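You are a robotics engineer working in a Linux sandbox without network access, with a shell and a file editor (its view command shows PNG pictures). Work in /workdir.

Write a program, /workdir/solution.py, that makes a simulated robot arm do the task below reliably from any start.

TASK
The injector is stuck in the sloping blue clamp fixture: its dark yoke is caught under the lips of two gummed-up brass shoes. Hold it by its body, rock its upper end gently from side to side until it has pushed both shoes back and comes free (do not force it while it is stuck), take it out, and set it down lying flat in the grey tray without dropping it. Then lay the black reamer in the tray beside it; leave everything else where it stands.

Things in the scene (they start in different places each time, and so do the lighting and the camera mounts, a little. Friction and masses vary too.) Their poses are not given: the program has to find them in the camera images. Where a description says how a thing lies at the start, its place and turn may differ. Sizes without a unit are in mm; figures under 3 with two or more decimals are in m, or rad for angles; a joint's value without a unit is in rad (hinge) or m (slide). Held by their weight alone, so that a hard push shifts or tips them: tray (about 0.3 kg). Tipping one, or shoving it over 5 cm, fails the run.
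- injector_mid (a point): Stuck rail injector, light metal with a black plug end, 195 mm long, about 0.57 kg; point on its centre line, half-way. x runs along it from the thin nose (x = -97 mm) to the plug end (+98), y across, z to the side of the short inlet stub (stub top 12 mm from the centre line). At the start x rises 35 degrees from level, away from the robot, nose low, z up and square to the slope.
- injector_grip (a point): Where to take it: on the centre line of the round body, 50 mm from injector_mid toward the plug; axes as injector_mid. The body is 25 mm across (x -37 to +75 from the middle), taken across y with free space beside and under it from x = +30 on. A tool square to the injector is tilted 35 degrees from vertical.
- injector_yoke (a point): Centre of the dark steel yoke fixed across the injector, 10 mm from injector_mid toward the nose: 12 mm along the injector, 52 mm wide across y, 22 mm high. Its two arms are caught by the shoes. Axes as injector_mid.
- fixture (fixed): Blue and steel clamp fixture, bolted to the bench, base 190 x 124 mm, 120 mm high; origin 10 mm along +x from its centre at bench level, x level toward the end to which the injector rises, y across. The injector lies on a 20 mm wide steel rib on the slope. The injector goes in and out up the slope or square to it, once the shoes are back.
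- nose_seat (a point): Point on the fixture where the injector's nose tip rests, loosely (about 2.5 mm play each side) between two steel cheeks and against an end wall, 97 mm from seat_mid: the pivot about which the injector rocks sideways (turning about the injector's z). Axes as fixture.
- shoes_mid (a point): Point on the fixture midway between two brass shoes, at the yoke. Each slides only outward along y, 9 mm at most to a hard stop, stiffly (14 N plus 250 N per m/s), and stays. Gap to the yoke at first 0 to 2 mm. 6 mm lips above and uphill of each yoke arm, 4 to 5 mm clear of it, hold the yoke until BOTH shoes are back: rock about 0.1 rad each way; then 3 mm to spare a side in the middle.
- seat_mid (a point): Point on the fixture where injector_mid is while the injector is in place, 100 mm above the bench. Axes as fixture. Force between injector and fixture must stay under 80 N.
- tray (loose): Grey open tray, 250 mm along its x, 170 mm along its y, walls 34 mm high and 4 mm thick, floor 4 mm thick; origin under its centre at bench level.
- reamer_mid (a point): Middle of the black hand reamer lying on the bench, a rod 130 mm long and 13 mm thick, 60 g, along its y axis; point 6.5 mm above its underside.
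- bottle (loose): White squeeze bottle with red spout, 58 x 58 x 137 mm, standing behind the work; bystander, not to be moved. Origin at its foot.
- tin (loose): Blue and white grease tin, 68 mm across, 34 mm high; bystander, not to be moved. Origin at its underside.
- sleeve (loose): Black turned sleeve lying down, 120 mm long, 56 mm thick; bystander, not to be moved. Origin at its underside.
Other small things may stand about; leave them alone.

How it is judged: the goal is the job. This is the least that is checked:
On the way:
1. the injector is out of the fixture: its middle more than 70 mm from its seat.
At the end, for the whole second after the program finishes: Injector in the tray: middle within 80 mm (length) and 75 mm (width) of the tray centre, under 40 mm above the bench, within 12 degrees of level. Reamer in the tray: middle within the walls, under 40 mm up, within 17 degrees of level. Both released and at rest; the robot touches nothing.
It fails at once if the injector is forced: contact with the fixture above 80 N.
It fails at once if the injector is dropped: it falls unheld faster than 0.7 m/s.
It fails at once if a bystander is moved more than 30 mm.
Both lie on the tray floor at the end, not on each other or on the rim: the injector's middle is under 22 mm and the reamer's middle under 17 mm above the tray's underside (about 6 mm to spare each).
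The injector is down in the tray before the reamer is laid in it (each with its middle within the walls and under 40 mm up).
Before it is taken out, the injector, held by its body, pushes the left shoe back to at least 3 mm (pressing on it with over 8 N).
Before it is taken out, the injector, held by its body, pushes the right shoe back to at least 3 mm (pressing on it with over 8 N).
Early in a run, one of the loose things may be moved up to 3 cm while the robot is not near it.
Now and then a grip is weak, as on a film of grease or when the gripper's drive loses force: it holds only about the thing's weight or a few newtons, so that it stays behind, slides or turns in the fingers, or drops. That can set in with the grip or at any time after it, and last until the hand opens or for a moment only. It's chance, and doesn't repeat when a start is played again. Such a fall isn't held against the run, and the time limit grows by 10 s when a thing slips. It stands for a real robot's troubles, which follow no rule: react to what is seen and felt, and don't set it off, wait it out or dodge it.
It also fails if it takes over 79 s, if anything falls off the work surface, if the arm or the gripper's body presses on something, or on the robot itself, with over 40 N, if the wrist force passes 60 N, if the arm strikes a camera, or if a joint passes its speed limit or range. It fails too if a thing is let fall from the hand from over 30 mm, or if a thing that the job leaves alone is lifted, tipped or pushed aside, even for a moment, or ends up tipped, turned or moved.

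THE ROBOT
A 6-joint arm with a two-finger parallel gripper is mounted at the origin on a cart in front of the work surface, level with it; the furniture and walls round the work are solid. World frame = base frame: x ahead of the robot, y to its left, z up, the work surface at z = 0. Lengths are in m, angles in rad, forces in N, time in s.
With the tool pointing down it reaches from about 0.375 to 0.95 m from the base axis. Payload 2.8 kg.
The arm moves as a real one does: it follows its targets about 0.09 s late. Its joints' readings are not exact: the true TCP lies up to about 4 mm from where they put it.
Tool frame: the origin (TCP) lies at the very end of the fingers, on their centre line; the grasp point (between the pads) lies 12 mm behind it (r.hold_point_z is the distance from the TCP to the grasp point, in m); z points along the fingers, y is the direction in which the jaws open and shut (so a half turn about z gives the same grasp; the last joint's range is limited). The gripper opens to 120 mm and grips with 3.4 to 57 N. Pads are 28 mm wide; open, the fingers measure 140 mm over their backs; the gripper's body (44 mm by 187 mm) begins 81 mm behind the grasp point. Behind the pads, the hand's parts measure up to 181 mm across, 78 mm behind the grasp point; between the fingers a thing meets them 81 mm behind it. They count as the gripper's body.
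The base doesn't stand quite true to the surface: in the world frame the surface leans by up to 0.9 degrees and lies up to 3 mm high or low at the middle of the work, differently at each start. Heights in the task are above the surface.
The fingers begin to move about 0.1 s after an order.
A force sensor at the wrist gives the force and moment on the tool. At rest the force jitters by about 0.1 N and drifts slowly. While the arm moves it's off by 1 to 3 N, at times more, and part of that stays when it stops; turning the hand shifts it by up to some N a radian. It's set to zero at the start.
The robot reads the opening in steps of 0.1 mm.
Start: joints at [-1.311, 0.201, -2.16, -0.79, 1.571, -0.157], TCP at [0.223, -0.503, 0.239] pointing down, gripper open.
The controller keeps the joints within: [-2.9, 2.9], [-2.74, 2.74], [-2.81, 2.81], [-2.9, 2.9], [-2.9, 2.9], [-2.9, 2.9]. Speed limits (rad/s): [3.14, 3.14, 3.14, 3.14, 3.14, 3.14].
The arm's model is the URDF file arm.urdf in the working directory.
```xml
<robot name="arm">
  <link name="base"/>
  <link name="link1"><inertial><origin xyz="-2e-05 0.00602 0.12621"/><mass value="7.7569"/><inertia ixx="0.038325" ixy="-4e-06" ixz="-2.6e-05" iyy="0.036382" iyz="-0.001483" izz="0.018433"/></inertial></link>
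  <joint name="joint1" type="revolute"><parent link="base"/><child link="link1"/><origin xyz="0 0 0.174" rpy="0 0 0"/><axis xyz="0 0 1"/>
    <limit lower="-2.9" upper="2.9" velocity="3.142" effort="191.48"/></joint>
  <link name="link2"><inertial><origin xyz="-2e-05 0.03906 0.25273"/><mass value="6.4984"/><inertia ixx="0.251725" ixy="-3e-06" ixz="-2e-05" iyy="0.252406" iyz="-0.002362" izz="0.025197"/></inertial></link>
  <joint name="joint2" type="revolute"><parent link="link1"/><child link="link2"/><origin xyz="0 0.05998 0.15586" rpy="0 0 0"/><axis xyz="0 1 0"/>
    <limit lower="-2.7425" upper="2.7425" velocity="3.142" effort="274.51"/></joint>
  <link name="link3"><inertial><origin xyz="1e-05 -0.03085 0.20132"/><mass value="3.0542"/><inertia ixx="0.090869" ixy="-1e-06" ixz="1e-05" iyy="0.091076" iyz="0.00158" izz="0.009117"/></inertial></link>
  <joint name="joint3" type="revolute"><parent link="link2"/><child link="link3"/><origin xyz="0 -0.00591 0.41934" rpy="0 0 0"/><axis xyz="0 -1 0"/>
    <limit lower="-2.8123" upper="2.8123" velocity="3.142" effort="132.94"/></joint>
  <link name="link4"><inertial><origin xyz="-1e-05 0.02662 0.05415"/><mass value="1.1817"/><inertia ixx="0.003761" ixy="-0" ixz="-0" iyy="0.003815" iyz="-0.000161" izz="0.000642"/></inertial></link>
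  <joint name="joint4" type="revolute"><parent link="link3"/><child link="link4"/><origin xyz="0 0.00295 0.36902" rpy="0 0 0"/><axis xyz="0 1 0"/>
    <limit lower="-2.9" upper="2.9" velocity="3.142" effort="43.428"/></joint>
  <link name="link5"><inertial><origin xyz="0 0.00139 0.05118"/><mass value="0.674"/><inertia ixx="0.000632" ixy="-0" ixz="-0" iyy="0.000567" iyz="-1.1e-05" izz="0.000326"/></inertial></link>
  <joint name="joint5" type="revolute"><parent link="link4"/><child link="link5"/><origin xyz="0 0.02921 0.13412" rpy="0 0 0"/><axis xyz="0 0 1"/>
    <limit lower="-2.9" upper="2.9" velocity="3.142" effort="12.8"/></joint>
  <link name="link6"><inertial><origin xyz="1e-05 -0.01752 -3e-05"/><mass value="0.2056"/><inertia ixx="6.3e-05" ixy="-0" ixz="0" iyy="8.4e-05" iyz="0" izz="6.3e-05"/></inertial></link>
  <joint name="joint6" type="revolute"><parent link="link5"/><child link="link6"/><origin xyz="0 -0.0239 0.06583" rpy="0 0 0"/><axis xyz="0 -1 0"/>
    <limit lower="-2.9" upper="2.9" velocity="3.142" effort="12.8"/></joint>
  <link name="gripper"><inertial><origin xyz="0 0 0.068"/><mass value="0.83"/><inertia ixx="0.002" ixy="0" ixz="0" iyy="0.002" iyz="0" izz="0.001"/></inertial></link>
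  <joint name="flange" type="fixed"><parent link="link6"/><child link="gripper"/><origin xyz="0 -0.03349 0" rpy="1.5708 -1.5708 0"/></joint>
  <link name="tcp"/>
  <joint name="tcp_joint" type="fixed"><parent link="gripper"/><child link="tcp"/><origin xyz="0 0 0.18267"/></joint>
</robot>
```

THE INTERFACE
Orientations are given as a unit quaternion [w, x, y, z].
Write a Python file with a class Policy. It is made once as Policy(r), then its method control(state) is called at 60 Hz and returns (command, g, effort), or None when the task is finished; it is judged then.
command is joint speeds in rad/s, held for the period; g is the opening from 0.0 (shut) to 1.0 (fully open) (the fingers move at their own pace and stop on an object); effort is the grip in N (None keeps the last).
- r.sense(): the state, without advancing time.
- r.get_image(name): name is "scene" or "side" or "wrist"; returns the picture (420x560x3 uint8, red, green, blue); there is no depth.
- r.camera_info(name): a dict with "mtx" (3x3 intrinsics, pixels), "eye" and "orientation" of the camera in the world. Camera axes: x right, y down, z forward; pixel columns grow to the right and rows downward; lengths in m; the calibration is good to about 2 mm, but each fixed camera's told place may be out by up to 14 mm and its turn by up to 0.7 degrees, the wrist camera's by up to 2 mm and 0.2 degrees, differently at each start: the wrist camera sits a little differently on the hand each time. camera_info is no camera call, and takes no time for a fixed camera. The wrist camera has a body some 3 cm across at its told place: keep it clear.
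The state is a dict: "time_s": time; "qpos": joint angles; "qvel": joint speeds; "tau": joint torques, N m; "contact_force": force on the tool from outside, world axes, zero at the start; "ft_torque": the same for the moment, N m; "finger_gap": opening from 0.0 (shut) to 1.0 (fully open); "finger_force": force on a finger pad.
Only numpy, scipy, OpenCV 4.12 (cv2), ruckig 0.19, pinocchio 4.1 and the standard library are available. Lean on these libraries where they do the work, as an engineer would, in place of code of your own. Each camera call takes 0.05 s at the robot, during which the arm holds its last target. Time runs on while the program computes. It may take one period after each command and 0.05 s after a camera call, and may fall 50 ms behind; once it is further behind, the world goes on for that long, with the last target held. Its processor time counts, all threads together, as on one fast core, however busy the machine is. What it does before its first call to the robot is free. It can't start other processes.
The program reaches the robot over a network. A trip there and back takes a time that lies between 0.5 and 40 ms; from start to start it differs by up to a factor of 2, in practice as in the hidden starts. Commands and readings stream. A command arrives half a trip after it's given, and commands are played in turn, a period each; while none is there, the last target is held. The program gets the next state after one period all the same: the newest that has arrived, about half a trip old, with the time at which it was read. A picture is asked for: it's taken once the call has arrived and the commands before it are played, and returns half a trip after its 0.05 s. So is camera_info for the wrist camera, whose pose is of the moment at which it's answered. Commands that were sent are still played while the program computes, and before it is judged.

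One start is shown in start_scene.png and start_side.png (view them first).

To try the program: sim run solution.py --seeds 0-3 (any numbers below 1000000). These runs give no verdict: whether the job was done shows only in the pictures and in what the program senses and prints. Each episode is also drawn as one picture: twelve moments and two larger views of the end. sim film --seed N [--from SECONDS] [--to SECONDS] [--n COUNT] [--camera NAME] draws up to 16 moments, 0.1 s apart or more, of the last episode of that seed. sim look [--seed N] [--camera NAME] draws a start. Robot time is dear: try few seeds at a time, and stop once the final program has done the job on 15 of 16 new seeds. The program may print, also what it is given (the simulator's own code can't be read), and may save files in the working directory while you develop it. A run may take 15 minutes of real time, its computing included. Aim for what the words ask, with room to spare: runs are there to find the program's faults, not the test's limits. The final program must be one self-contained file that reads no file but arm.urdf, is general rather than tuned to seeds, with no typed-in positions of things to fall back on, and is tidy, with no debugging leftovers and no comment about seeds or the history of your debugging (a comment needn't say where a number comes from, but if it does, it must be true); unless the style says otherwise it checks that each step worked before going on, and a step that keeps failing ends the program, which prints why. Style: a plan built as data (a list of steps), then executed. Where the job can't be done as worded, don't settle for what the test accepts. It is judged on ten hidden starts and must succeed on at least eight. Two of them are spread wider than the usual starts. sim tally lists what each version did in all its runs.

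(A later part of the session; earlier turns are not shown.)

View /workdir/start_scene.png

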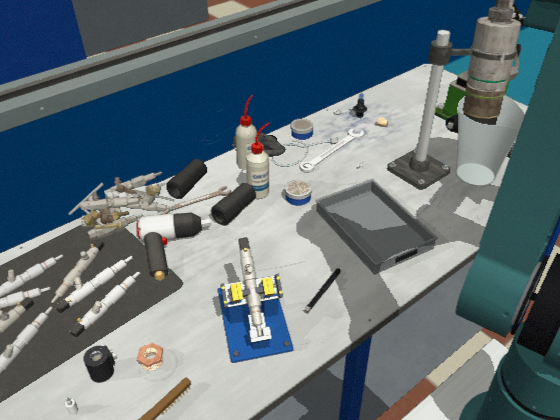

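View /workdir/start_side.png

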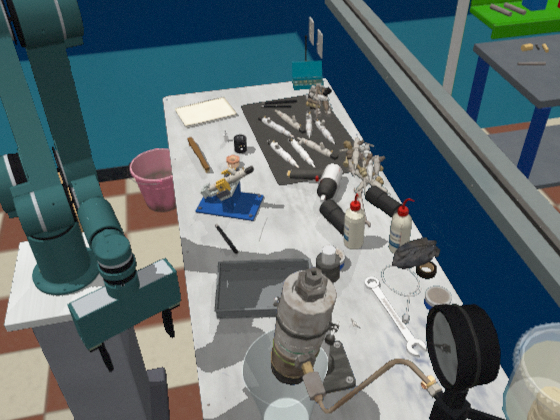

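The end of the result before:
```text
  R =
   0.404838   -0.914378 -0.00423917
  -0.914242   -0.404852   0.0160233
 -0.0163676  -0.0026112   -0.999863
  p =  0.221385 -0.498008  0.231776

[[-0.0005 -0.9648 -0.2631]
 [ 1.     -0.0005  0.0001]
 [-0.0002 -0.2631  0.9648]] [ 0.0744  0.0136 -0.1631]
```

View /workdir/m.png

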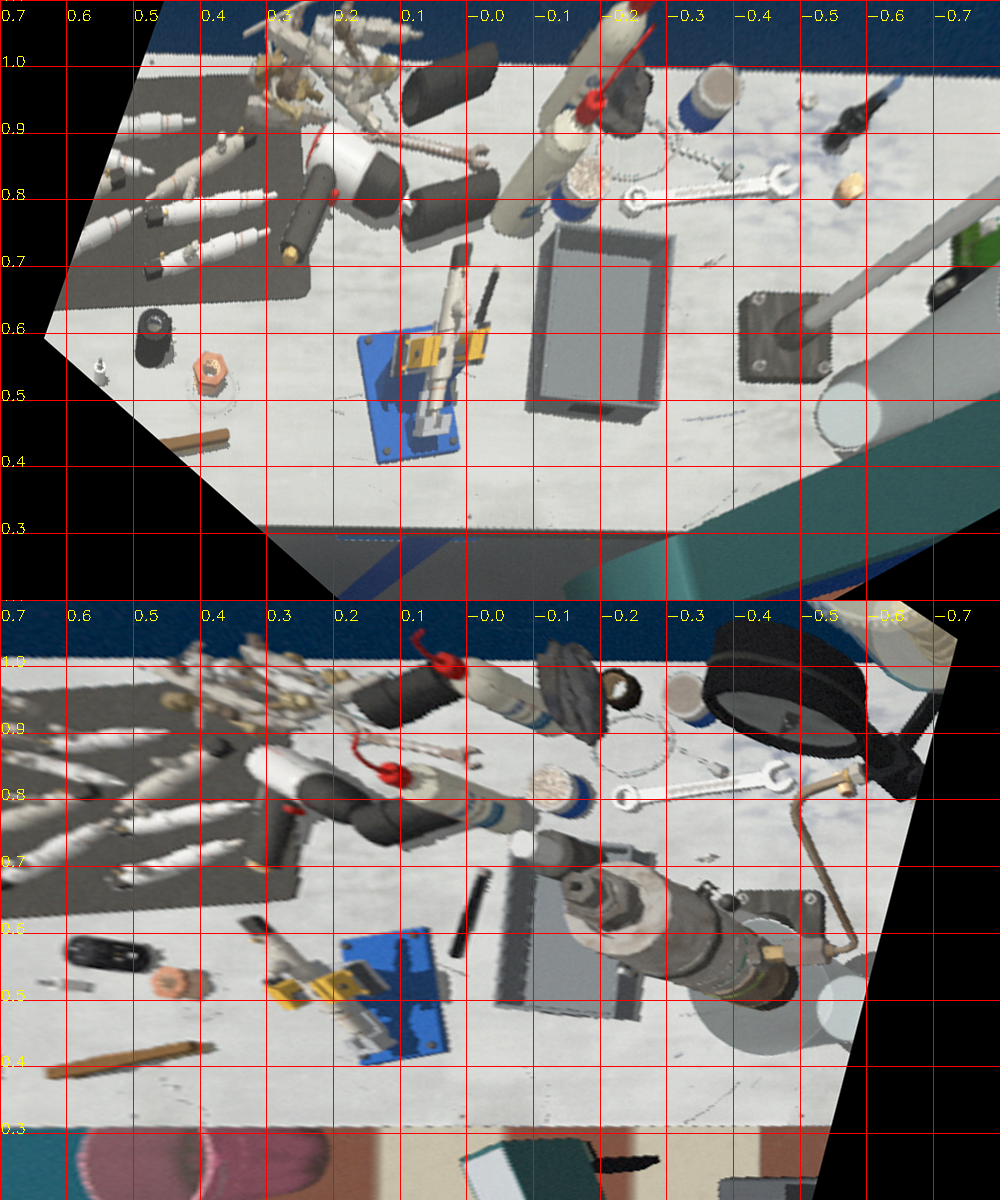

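```bash
cd /workdir; cat > dev/p1.py <<'E'
import numpy as np, cv2, pickle, pinocchio as pin, os, glob
from scipy.spatial.transform import Rotation as Ro
np.set_printoptions(precision=4,suppress=True,linewidth=150)
DT=1/60
def Rz(a): return Ro.from_rotvec([0,0,a]).as_matrix()
def Ry(a): return Ro.from_rotvec([0,a,0]).as_matrix()
DOWN=np.diag([1.,-1,-1])
def tool(yaw,tilt): return Rz(yaw)@Ry(-tilt)@DOWN
CAM=np.array([0.0744,0.0136,-0.1631])
class Policy:
    def __init__(s,r):
        s.r=r; s.m=pin.buildModelFromUrdf('arm.urdf'); s.d=s.m.createData(); s.f=s.m.getFrameId('tcp')
        s.gen=s.run(); s.q=None; s.g=1.0; s.log=[]; s.shots=[]
    def fk(s,q):
        pin.framesForwardKinematics(s.m,s.d,q); return s.d.oMf[s.f].copy()
    def ik(s,T,q):
        q=q.copy()
        for i in range(50):
            e=pin.log6(s.fk(q).inverse()*T).vector
            if np.abs(e).max()<1e-6: break
            J=pin.computeFrameJacobian(s.m,s.d,q,s.f)
            dq=np.linalg.solve(J.T@J+1e-6*np.eye(6),J.T@e); q+=dq/max(1,np.abs(dq).max()/.3)
        return q
    def control(s,st):
        s.st=st
        if s.q is None: s.q=st['qpos'].copy()
        s.log.append(np.r_[st['time_s'],s.q,st['qpos'],st['contact_force'],st['ft_torque'],st['finger_gap'],st['finger_force']])
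        q=next(s.gen,None)
        if q is None:
            pickle.dump((s.shots,np.array(s.log)),open('data/s_%03d.pkl'%len(glob.glob('data/s_*')),'wb')); return None
        v=(q-s.q)/DT; s.q=q
        return v,s.g,30
    def mj(s,q1,T):
        q0=s.q.copy(); n=int(T/DT)
        for i in range(1,n+1):
            u=i/n; yield q0+(q1-q0)*u**3*(10-15*u+6*u*u)
    def go(s,R,p,T):
        q=s.ik(pin.SE3(R,np.array(p,float)),s.q); print('q',q)
        yield from s.mj(q,T)
        for i in range(25): yield s.q
    def shot(s,n='wrist'):
        im=s.r.get_image(n); ci=s.r.camera_info(n); st=s.r.sense(); s.shots.append((n,im,ci,st))
        R=Ro.from_quat(ci['orientation'],scalar_first=True).as_matrix()
        if n=='wrist':
            T=s.fk(st['qpos']); print(st['time_s'],'mount',T.rotation.T@(ci['eye']-T.translation),Ro.from_matrix(T.rotation.T@R).as_rotvec(),'lag',st['qpos']-s.q,'F',st['contact_force'])
        return im,ci['mtx'],R,ci['eye']
    def run(s):
        s.shot('scene'); s.shot('side')
        yield from s.go(tool(-1.0,0),[0.22,-0.39,0.40],1.2)
        R=tool(0,0.266)
        yield from s.go(R,np.array([0.56,-0.03,0.60])-R@CAM,1.8)
        im,K,Rc,e=s.shot()
        h=cv2.cvtColor(im,cv2.COLOR_RGB2HSV)
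        m=cv2.inRange(h,(102,150,60),(120,255,255))
        v,u=np.nonzero(m); d=(Rc@np.linalg.inv(K)@np.c_[u,v,np.ones(len(u))].T).T
        P=e+d*((0.012-e[2])/d[:,2])[:,None]; P=P[(P[:,0]<0.72)&(P[:,0]>0.34)]
        c,wh,a=cv2.minAreaRect((P[:,:2]*1000).astype(np.float32))
        a=np.radians(a if wh[0]>wh[1] else a+90); a=(a+np.pi/2)%np.pi-np.pi/2
        c=np.array([c[0]/1e3,c[1]/1e3,0]); print(c,wh,a)
        o=c+Rz(a)@[0.01,0,0]
        R=tool(a,0.266)
        yield from s.go(R,o+[0,0,0.40]-R@CAM,1.2); s.shot()
        R=tool(a,np.radians(35)); grip=o+[0,0,0.1]+R[:,0]*0.05
        yield from s.go(R,grip-R[:,2]*0.12,1.0); s.shot()
        yield from s.go(R,grip-R[:,2]*0.05,0.8); s.shot()
        if not glob.glob('data/s_*'):
            R=tool(a+1.3,0.8); Rc=R@np.array([-0.2631,0,0.9648])
            yield from s.go(tool(a,0.4),o+[0,0,0.3],1.0)
            yield from s.go(R,o+[0,0,0.09]-Rc*0.32-R@CAM,2.0); s.shot()
        s.shot('scene'); s.shot('side')
E
sim run dev/p1.py --seeds 0; sim run dev/p1.py --seeds 1; cat > dev/show.py <<'E'
import pickle,sys,cv2,numpy as np
I=[]
for a in sys.argv[1:]:
    S=pickle.load(open(a,'rb'))[0]
    I+=[s[1] for s in S if s[0]=='wrist']
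while len(I)%3: I.append(I[0]*0)
cv2.imwrite('m.png',np.vstack([np.hstack(I[i:i+3]) for i in range(0,len(I),3)])[...,::-1])
E
python3 dev/show.py data/s_*
```

View /workdir/m.png

```text
seed 0: ran (13.68 s)
  peaks (forces smoothed over 0.04 s; joint_speed as a share of its limit): {'wrist_N': 1.59, 'joint_speed': 0.59}
  printed:
    q [-1.251  -0.2849 -2.1083 -0.2526  1.5708 -0.251 ]
    q [-0.2202 -0.1792 -2.1367 -0.6466  1.6283 -0.2127]
    3.9917 mount [ 0.0744  0.0136 -0.1631] [-0.2093 -0.209   1.5611] lag [-0.0004 -0.0051  0.0072 -0.0045 -0.0001 -0.0002] F [-0.4969 -0.2154  0.3292]
    [0.5127 0.0926 0.    ] (186.15805053710938, 121.46331024169922) 0.17195633348953798
    q [ 0.0134  0.2107 -2.5125 -1.4152  1.6123 -0.153 ]
    5.6583 mount [ 0.0744  0.0136 -0.1631] [-0.2093 -0.2091  1.5611] lag [-0.0001 -0.004   0.0072 -0.0048  0.0004  0.    ] F [-0.335  -0.4671  0.3704]
    q [-0.0566  0.5946 -2.6693 -2.2916  1.7011 -0.1883]
    7.125 mount [ 0.0744  0.0136 -0.1631] [-0.2093 -0.2091  1.5611] lag [ 0.0005 -0.0056  0.0073 -0.0049 -0.0006  0.0005] F [-0.5933 -0.3908  0.2317]
    q [-0.0335  0.8258 -2.5257 -2.3816  1.6881 -0.1691]
    8.4 mount [ 0.0744  0.0136 -0.1631] [-0.2093 -0.209   1.5611] lag [-0.0002 -0.0043  0.0064 -0.0051  0.0004 -0.0002] F [-0.4773 -0.6002  0.406 ]
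    q [-0.0183  0.0815 -2.4544 -1.3586  1.6445 -0.1756]
    q [-0.5132  0.2378 -2.2597 -0.5338  2.2872 -2.1339]
    12.2833 mount [ 0.0744  0.0136 -0.1631] [-0.2093 -0.2091  1.5611] lag [ 0.0002 -0.0052  0.0068 -0.0049 -0.0005 -0.    ] F [-0.2718 -0.899   0.0898]
seed 0 drawn, picture: /workdir/pics/film_2_0.png
1 run
seed 1: ran (9.8 s)
  peaks (forces smoothed over 0.04 s; joint_speed as a share of its limit): {'wrist_N': 1.3, 'joint_speed': 0.44}
  printed:
    q [-1.251  -0.2849 -2.1083 -0.2526  1.5708 -0.251 ]
    q [-0.2202 -0.1792 -2.1367 -0.6466  1.6283 -0.2127]
    3.9917 mount [ 0.0744  0.0136 -0.1631] [-0.2093 -0.2091  1.5611] lag [-0.0003 -0.005   0.0007 -0.0043 -0.     -0.0002] F [0.1445 0.6235 0.0676]
    [ 0.4995 -0.1362  0.    ] (183.98252868652344, 118.02056121826172) 0.04636683300077005
    q [-0.4936  0.1779 -2.5207 -1.3573  1.7063 -0.5243]
    5.6583 mount [ 0.0744  0.0136 -0.1631] [-0.2093 -0.2091  1.5611] lag [ 0.0005 -0.004   0.0007 -0.0047 -0.      0.0002] F [0.0092 0.5684 0.3305]
    q [-0.6282  0.5075 -2.6789 -2.116   1.9372 -0.58  ]
    7.125 mount [ 0.0744  0.0136 -0.1631] [-0.2093 -0.2091  1.5611] lag [ 0.0001 -0.0055  0.0007 -0.0047  0.     -0.    ] F [0.1661 0.5622 0.4059]
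    q [-0.5651  0.7735 -2.5483 -2.2716  1.9063 -0.5213]
    8.4 mount [ 0.0744  0.0136 -0.1631] [-0.2093 -0.2091  1.5611] lag [-0.0002 -0.0041 -0.0001 -0.0049  0.0005 -0.0003] F [0.098  0.4397 0.4632]
seed 1 drawn, picture: /workdir/pics/film_3_1.png
1 run
```

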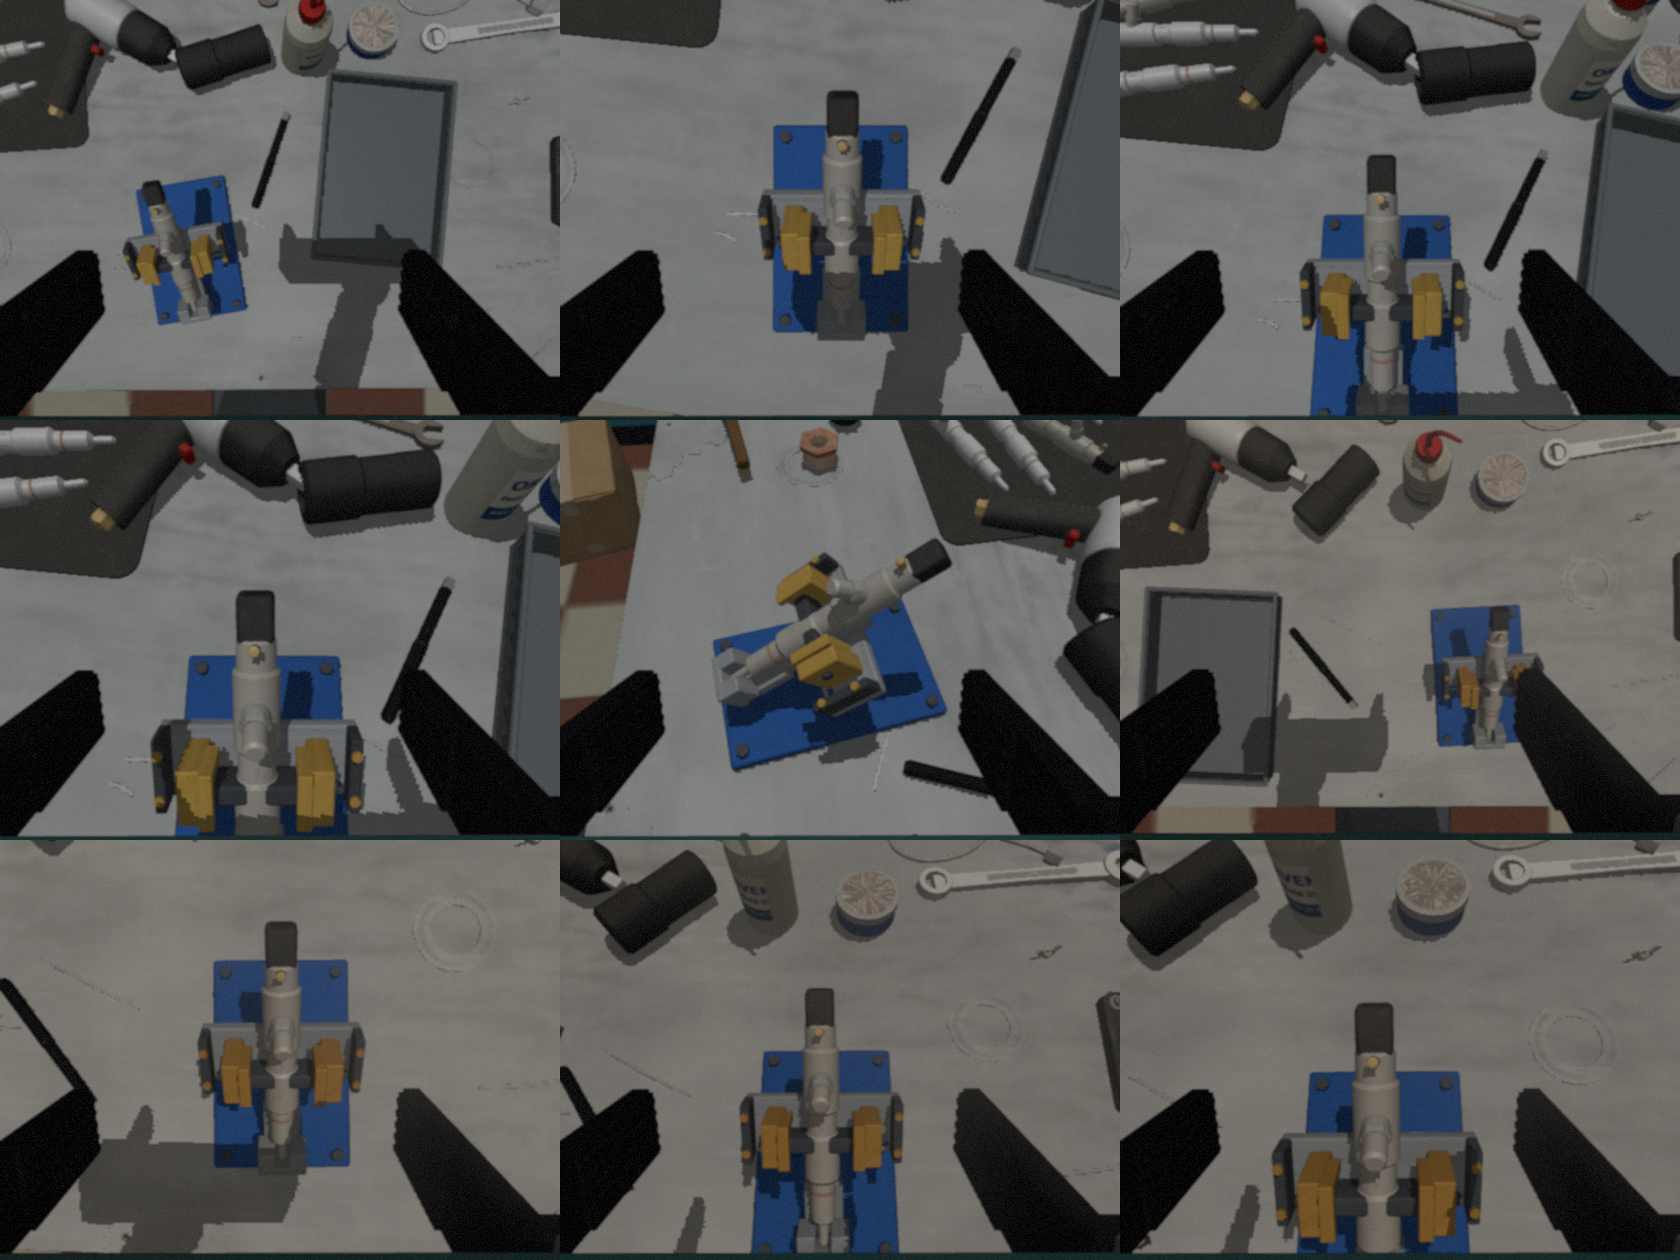

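View /workdir/pics/film_3_1.png

```bash
cd /workdir; cat > dev/b.py <<'E'
import pickle,cv2,numpy as np
from scipy.spatial.transform import Rotation as Ro
S,L=pickle.load(open('data/s_000.pkl','rb'))
W=[s for s in S if s[0]=='wrist']
def up(im,x0,y0,w,h,k=4): return cv2.resize((255*(im[y0:y0+h,x0:x0+w]/170.).clip(0,1)**.7).astype(np.uint8),None,fx=k,fy=k,interpolation=cv2.INTER_CUBIC)
cv2.imwrite('m.png',np.hstack([up(W[1][1],180,80,200,270),up(W[4][1],140,100,260,270)])[...,::-1])
np.set_printoptions(precision=4,suppress=True,linewidth=170)
print(L[:30:2,0],L[:30:2,7:13]-L[0,7:13])
E
python3 dev/b.py
```

View /workdir/m.png

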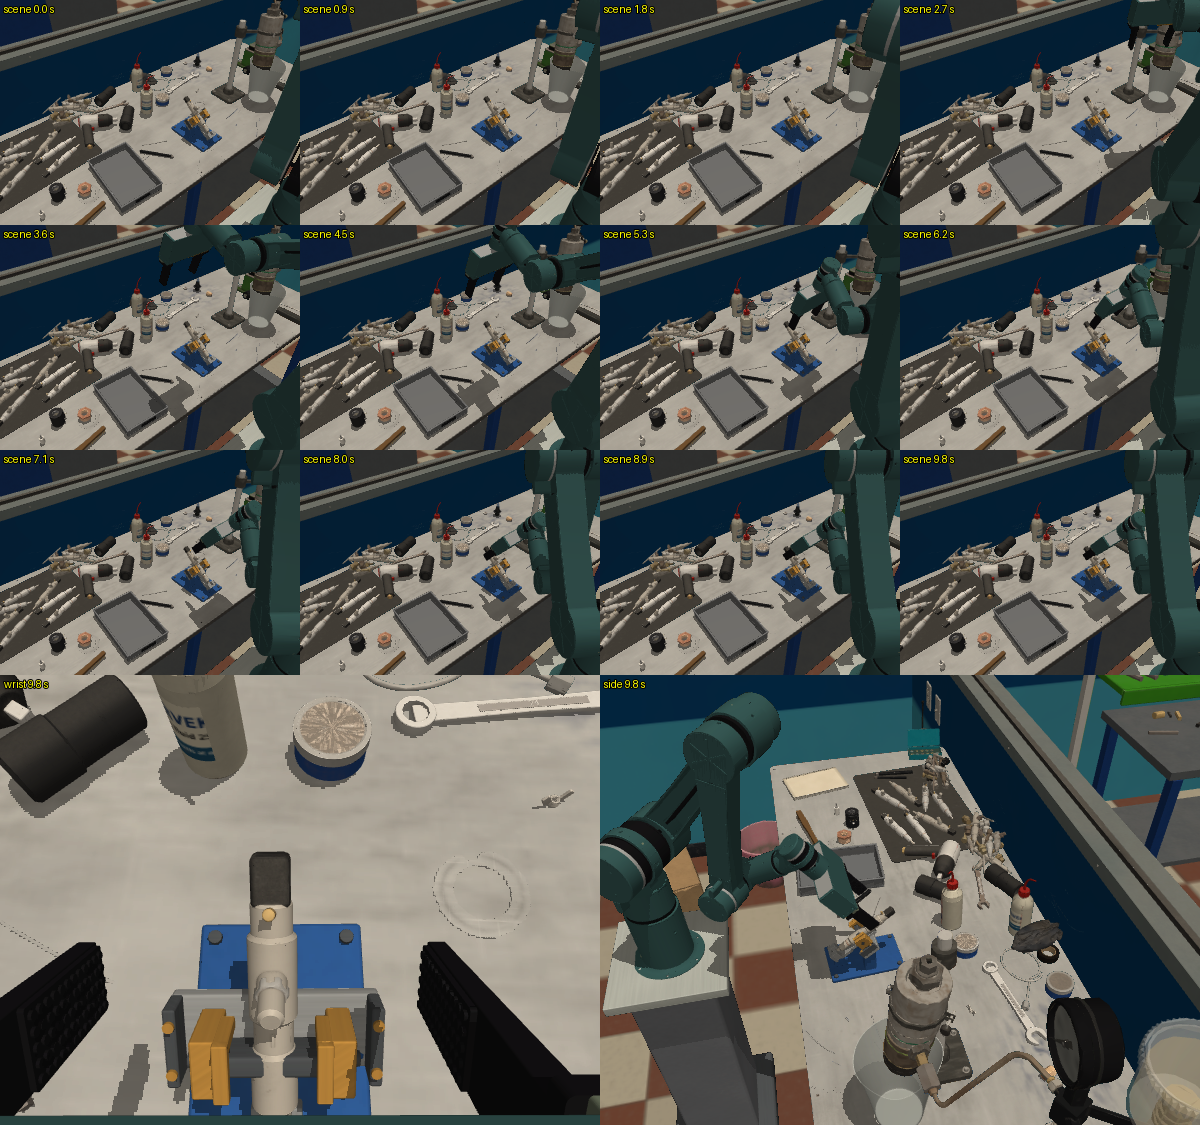

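```text
[0.     0.1333 0.1667 0.2    0.2333 0.2667 0.3    0.3333 0.3667 0.4    0.4333 0.4667 0.5    0.5333 0.5667] [[ 0.      0.      0.      0.      0.      0.    ]
 [ 0.     -0.0003  0.0005 -0.0004  0.      0.    ]
 [ 0.      0.     -0.0001  0.      0.      0.    ]
 [-0.      0.0001 -0.      0.      0.      0.    ]
 [-0.     -0.0003  0.0004 -0.0004 -0.      0.    ]
 [-0.     -0.0006  0.0006 -0.0004  0.0001  0.    ]
 [-0.0001 -0.0023 -0.0002  0.001  -0.0001  0.0001]
 [-0.0001 -0.0064 -0.0003  0.006  -0.0001 -0.    ]
 [-0.     -0.0129  0.0004  0.013   0.0001 -0.0018]
 [ 0.0002 -0.0216  0.0023  0.0219 -0.0002 -0.0035]
 [ 0.001  -0.0326  0.0047  0.0327 -0.0002 -0.0055]
 [ 0.0026 -0.0457  0.0071  0.0454  0.     -0.0078]
 [ 0.0043 -0.0605  0.0093  0.0606 -0.     -0.0106]
 [ 0.0062 -0.0769  0.0111  0.0784 -0.0001 -0.0137]
 [ 0.0084 -0.0951  0.013   0.0984 -0.     -0.0171]]
```

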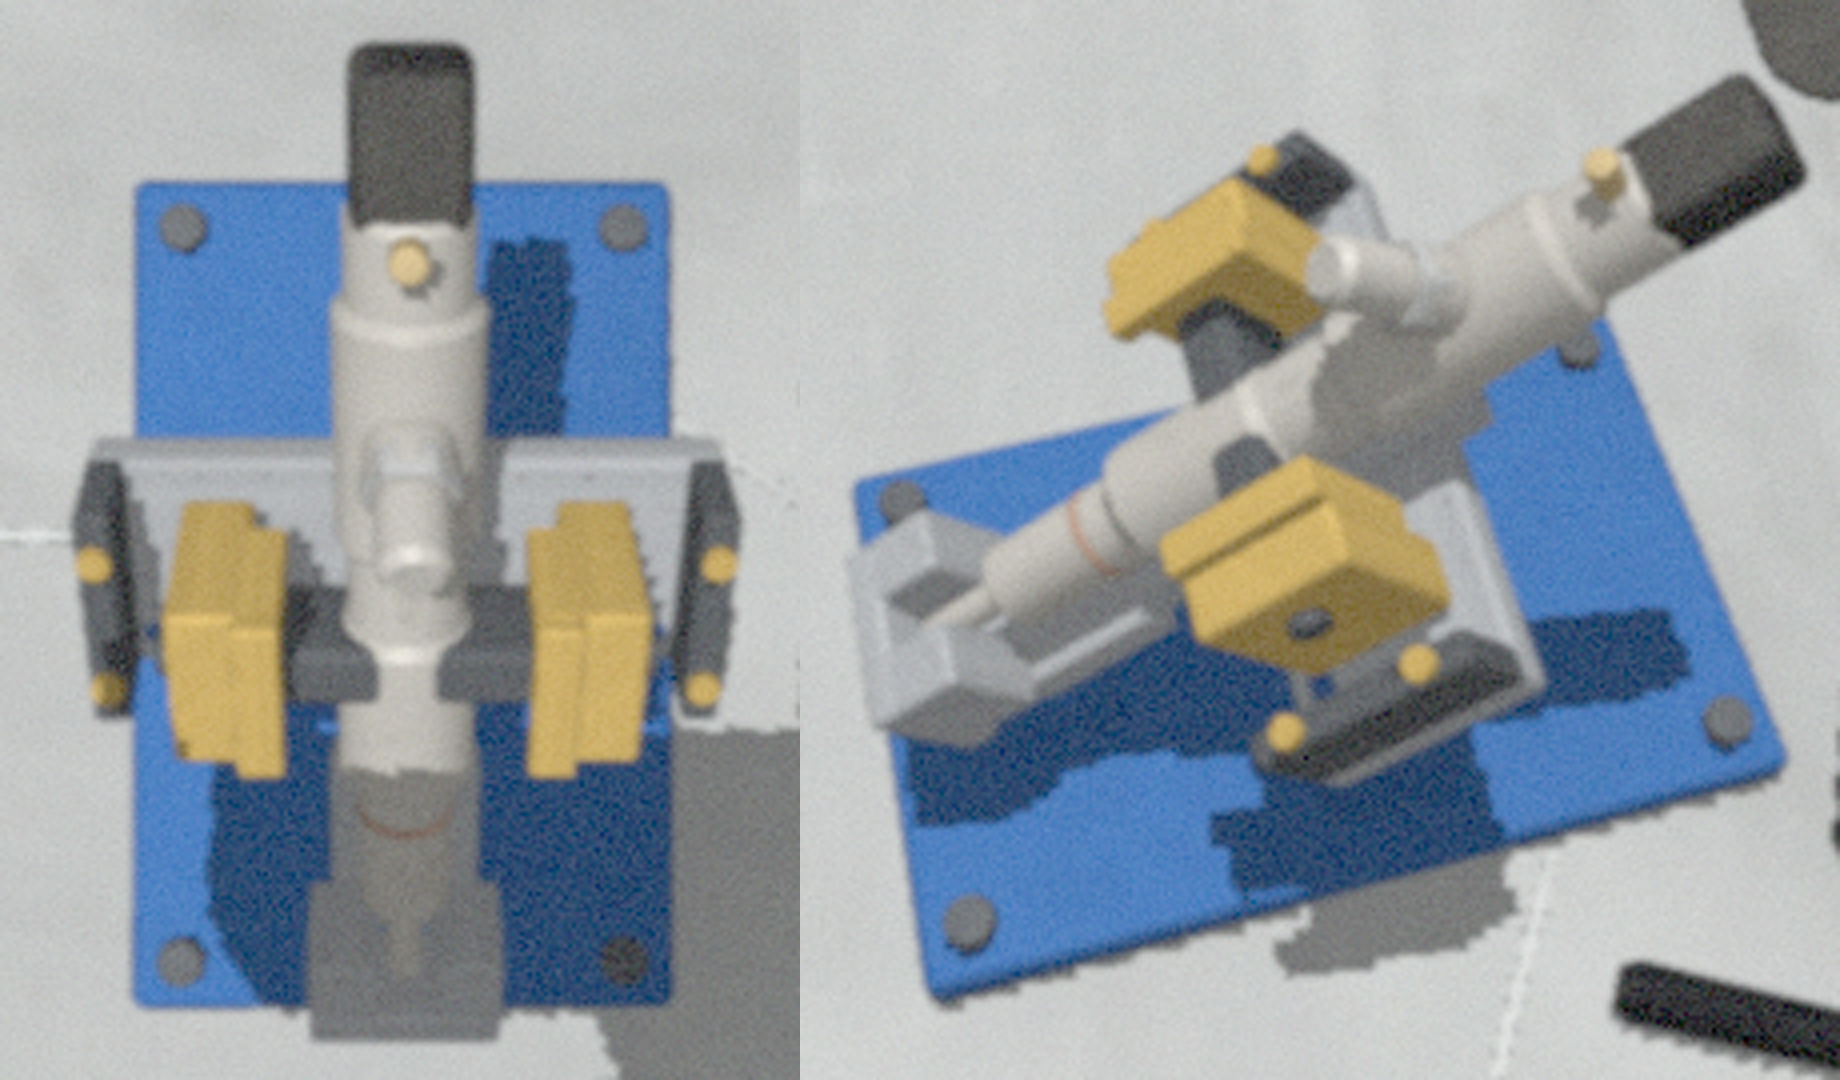

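```bash
cd /workdir; for s in $(seq 6 23); do sim look --seed $s >/dev/null; done; cat > dev/c.py <<'E'
import numpy as np, cv2, pickle
from scipy.spatial.transform import Rotation as Ro
D,st=pickle.load(open('data/p0.pkl','rb'))
ci=D['scene'][1];R=Ro.from_quat(ci['orientation'],scalar_first=True).as_matrix()
K=ci['mtx'];P=K@np.c_[R.T,-R.T@ci['eye']]
import glob,re
F=sorted(glob.glob('pics/look_*'),key=lambda f:int(re.findall(r'\d+',f)[0]))
out=[]
for i,f in enumerate(F[:24]):
    s=0.002
    A=np.array([[0,-s,0.92],[-s,0,0.4],[0,0,0],[0,0,1]])
    o=cv2.warpPerspective(cv2.imread(f),P@A,(420,310),flags=cv2.WARP_INVERSE_MAP|cv2.INTER_CUBIC)
    cv2.putText(o,str(i),(5,20),0,.7,(0,0,255),2); out.append(o)
cv2.imwrite('m.png',np.vstack([np.hstack(out[i:i+4]) for i in range(0,24,4)]))
E
python3 dev/c.py
```

View /workdir/m.png

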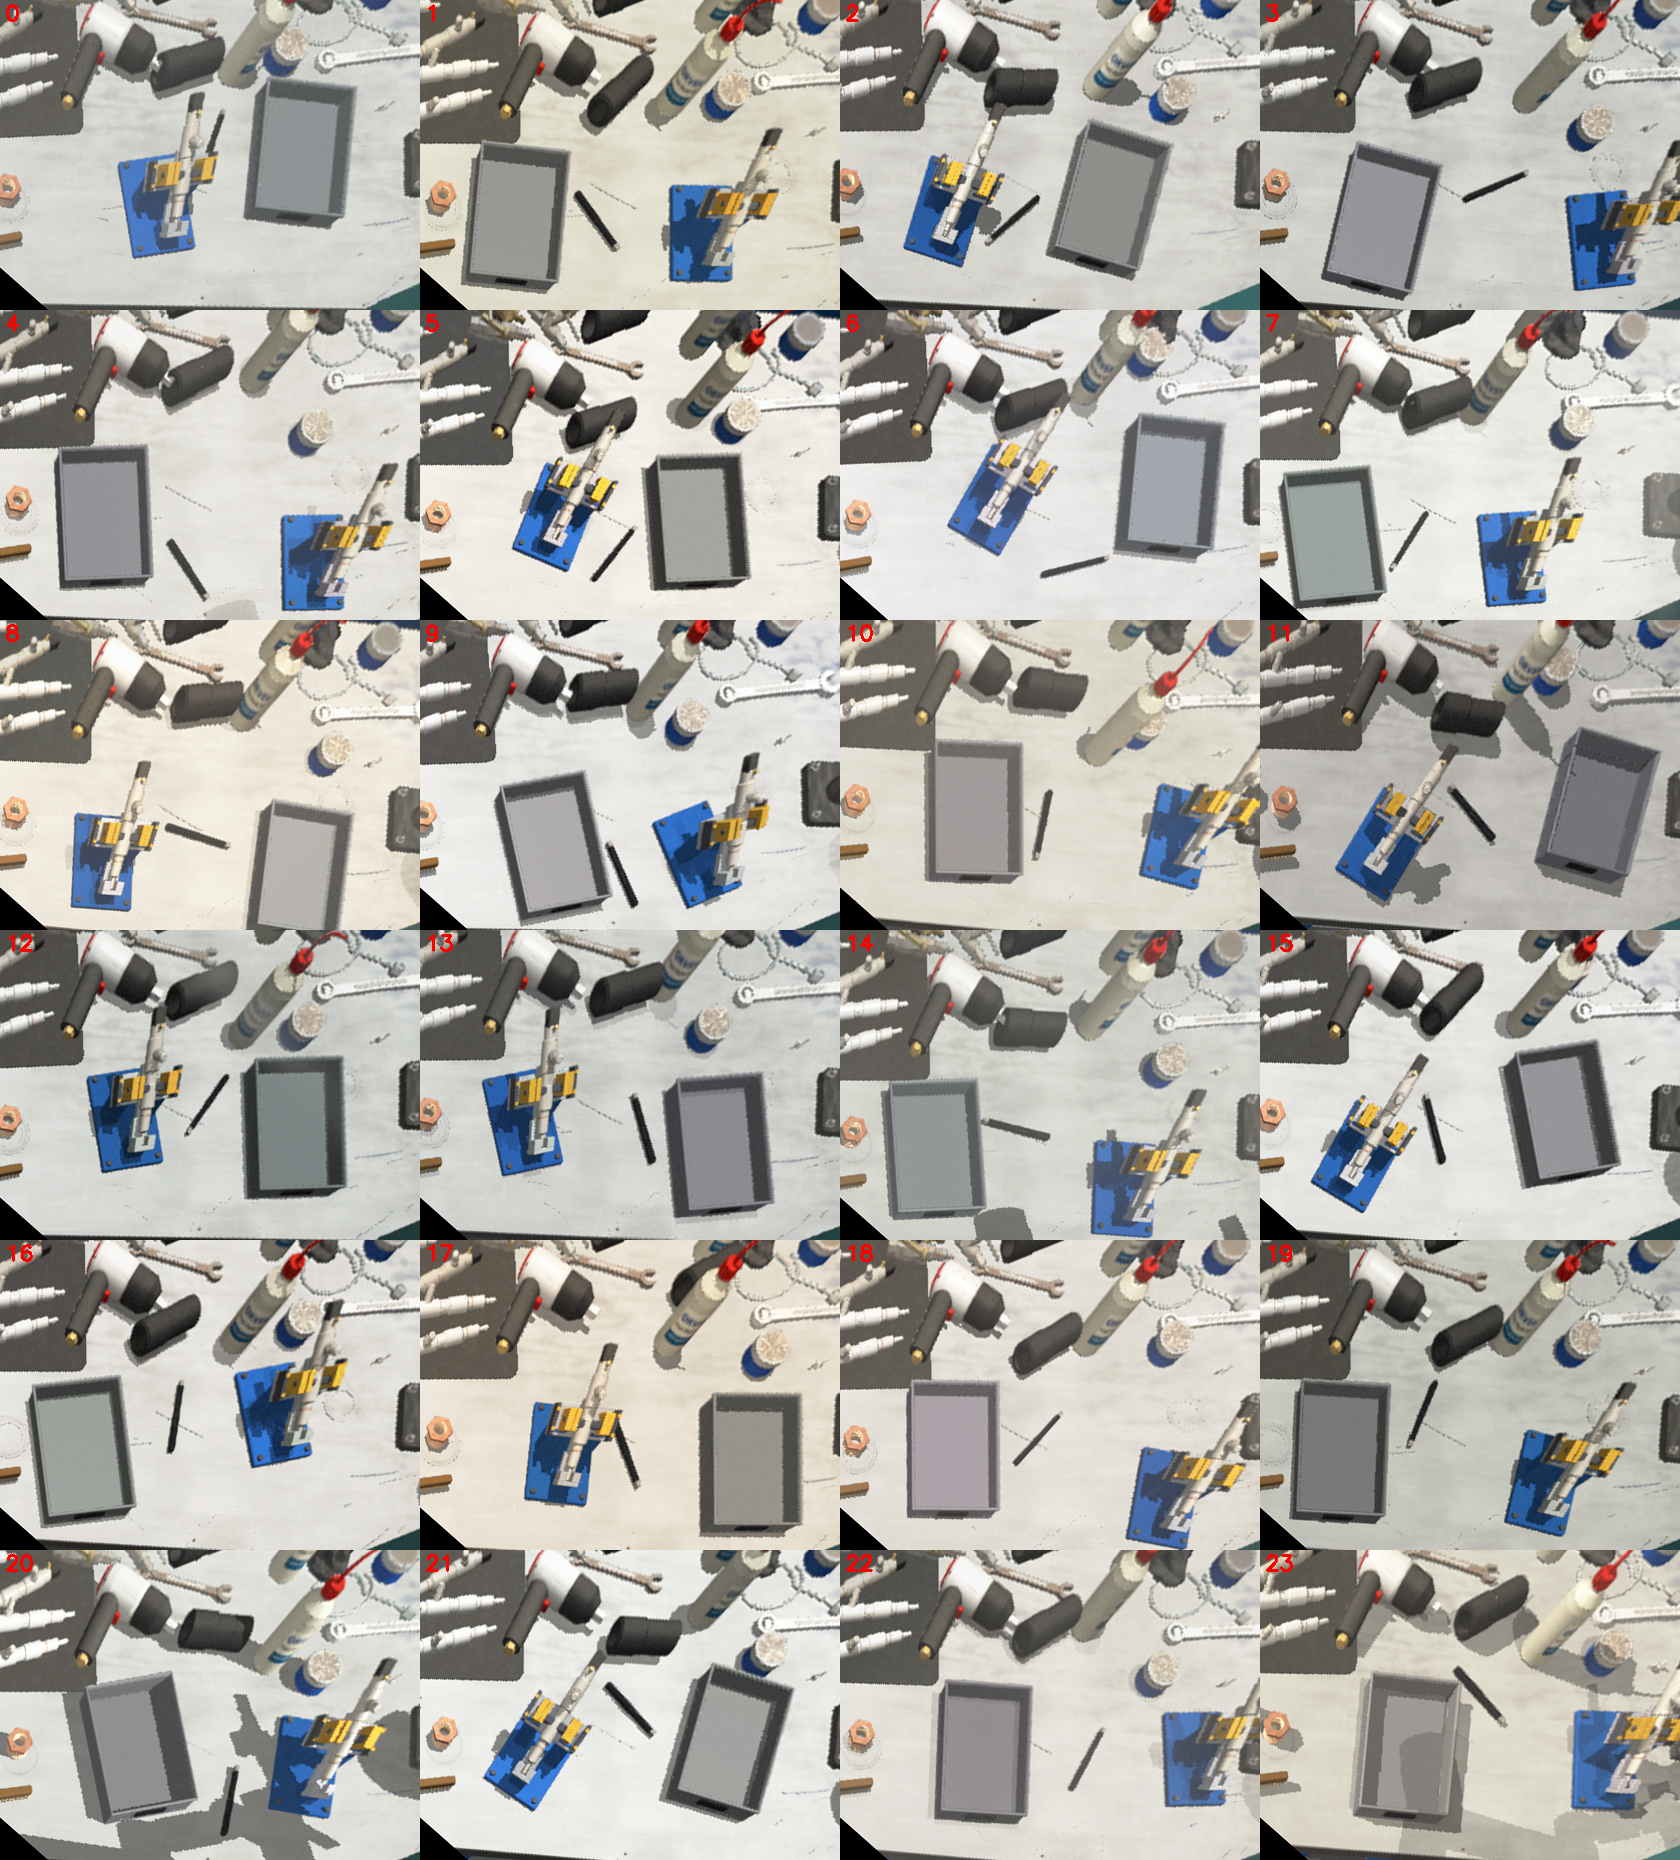

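```bash
cd /workdir; cat > dev/d.py <<'E'
import pickle,cv2,numpy as np
from scipy.spatial.transform import Rotation as Ro
from scipy.optimize import least_squares
np.set_printoptions(precision=4,suppress=True,linewidth=170)
def Rz(a): return Ro.from_rotvec([0,0,a]).as_matrix()
def Ry(a): return Ro.from_rotvec([0,a,0]).as_matrix()
def PM(ci):
    R=Ro.from_quat(ci['orientation'],scalar_first=True).as_matrix(); return ci['mtx']@np.c_[R.T,-R.T@ci['eye']]
def proj(P,X): u=np.c_[X,np.ones(len(X))]@P.T; return u[:,:2]/u[:,2:]
rows=[]
for fn,c0 in (('data/s_000.pkl',[.5127,.0926,.01,.172]),('data/s_001.pkl',[.4995,-.1362,.01,.046])):
    S,L=pickle.load(open(fn,'rb')); W=[s for s in S if s[0]=='wrist']
    pts=[];nr=[]
    for x in np.linspace(-.085,.085,30):
        for sg in(-1,1): pts.append([x,sg*.062,0]);nr.append([0,sg,0])
    for y in np.linspace(-.054,.054,20):
        for sg in(-1,1): pts.append([sg*.095,y,0]);nr.append([sg,0,0])
    pts=np.array(pts);nr=np.array(nr,float)
    def sc(p,V):
        s=0
        for w in V:
            im=w[1].astype(np.float32); B=cv2.GaussianBlur(im[...,2]-im[...,0],(0,0),.8); P=PM(w[2])
            f=lambda X: cv2.remap(B,*proj(P,X@Rz(p[3]).T+p[:3]).astype(np.float32).T[:,None],cv2.INTER_LINEAR)
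            s+=np.tanh((f(pts-nr*.001)-f(pts+nr*.001))/40).mean()
        return s
    from scipy.optimize import minimize
    for V in ([0],[1],[2],[3],[0,1],[1,2],[1,2,3]):
        r=minimize(lambda p:-sc(p,[W[i] for i in V]),c0,method='Nelder-Mead',options=dict(initial_simplex=np.array(c0)+np.vstack([np.zeros(4),np.diag([.002,.002,-.005,.01])]),xatol=1e-5))
        print(V,r.x,-r.fun/len(V))
    p=r.x; mid=p[:3]+Rz(p[3])@[.01,0,.09]; R=Rz(p[3])@Ry(-np.radians(35)); s=.00025
    for w in W[1:]:
        A=np.vstack([np.c_[R[:,0]*s,-R[:,1]*s,mid-R[:,0]*.11+R[:,1]*.04],[0,0,1]])
        o=cv2.warpPerspective(w[1],PM(w[2])@A,(900,320),flags=cv2.WARP_INVERSE_MAP|cv2.INTER_CUBIC); o=cv2.convertScaleAbs(o,alpha=1.7)
        for k in range(-10,12):
            cv2.line(o,(440+k*40,0),(440+k*40,320 if k%5==0 else 12),(255,0,0))
        for k in range(-4,5): cv2.line(o,(0,160+k*40),(900 if k==0 else 12,160+k*40),(255,0,0))
        rows.append(o)
rows.append(rows[0]*0)
cv2.imwrite('m.png',np.hstack([np.vstack(rows[:4]),np.vstack(rows[4:])])[...,::-1])
E
python3 dev/d.py
```

View /workdir/m.png

```text
[0] [0.5119 0.0946 0.0056 0.1695] 0.5021111965179443
[1] [0.5127 0.093  0.0064 0.1704] 0.5308291912078857
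[2] [0.5137 0.0931 0.0058 0.173 ] 0.40818196535110474
[3] [0.5131 0.0927 0.0082 0.1719] 0.2671372592449188
[0, 1] [0.5126 0.0934 0.0083 0.1714] 0.4917997419834137
[1, 2] [0.513  0.093  0.0074 0.1717] 0.4672018885612488
[1, 2, 3] [0.5131 0.0929 0.0075 0.1721] 0.39914969603220624
[0] [ 0.4995 -0.1386  0.003   0.0566] 0.3908529281616211
[1] [ 0.4991 -0.137   0.0054  0.0543] 0.5187322497367859
[2] [ 0.4993 -0.1369  0.0048  0.0532] 0.4002324044704437
[3] [ 0.5003 -0.1373  0.0036  0.0565] 0.2547783851623535
[0, 1] [ 0.4994 -0.1375  0.0049  0.0528] 0.44144541025161743
[1, 2] [ 0.4992 -0.1369  0.0051  0.0547] 0.45913511514663696
[1, 2, 3] [ 0.4993 -0.137   0.0052  0.0523] 0.38782501220703125
```

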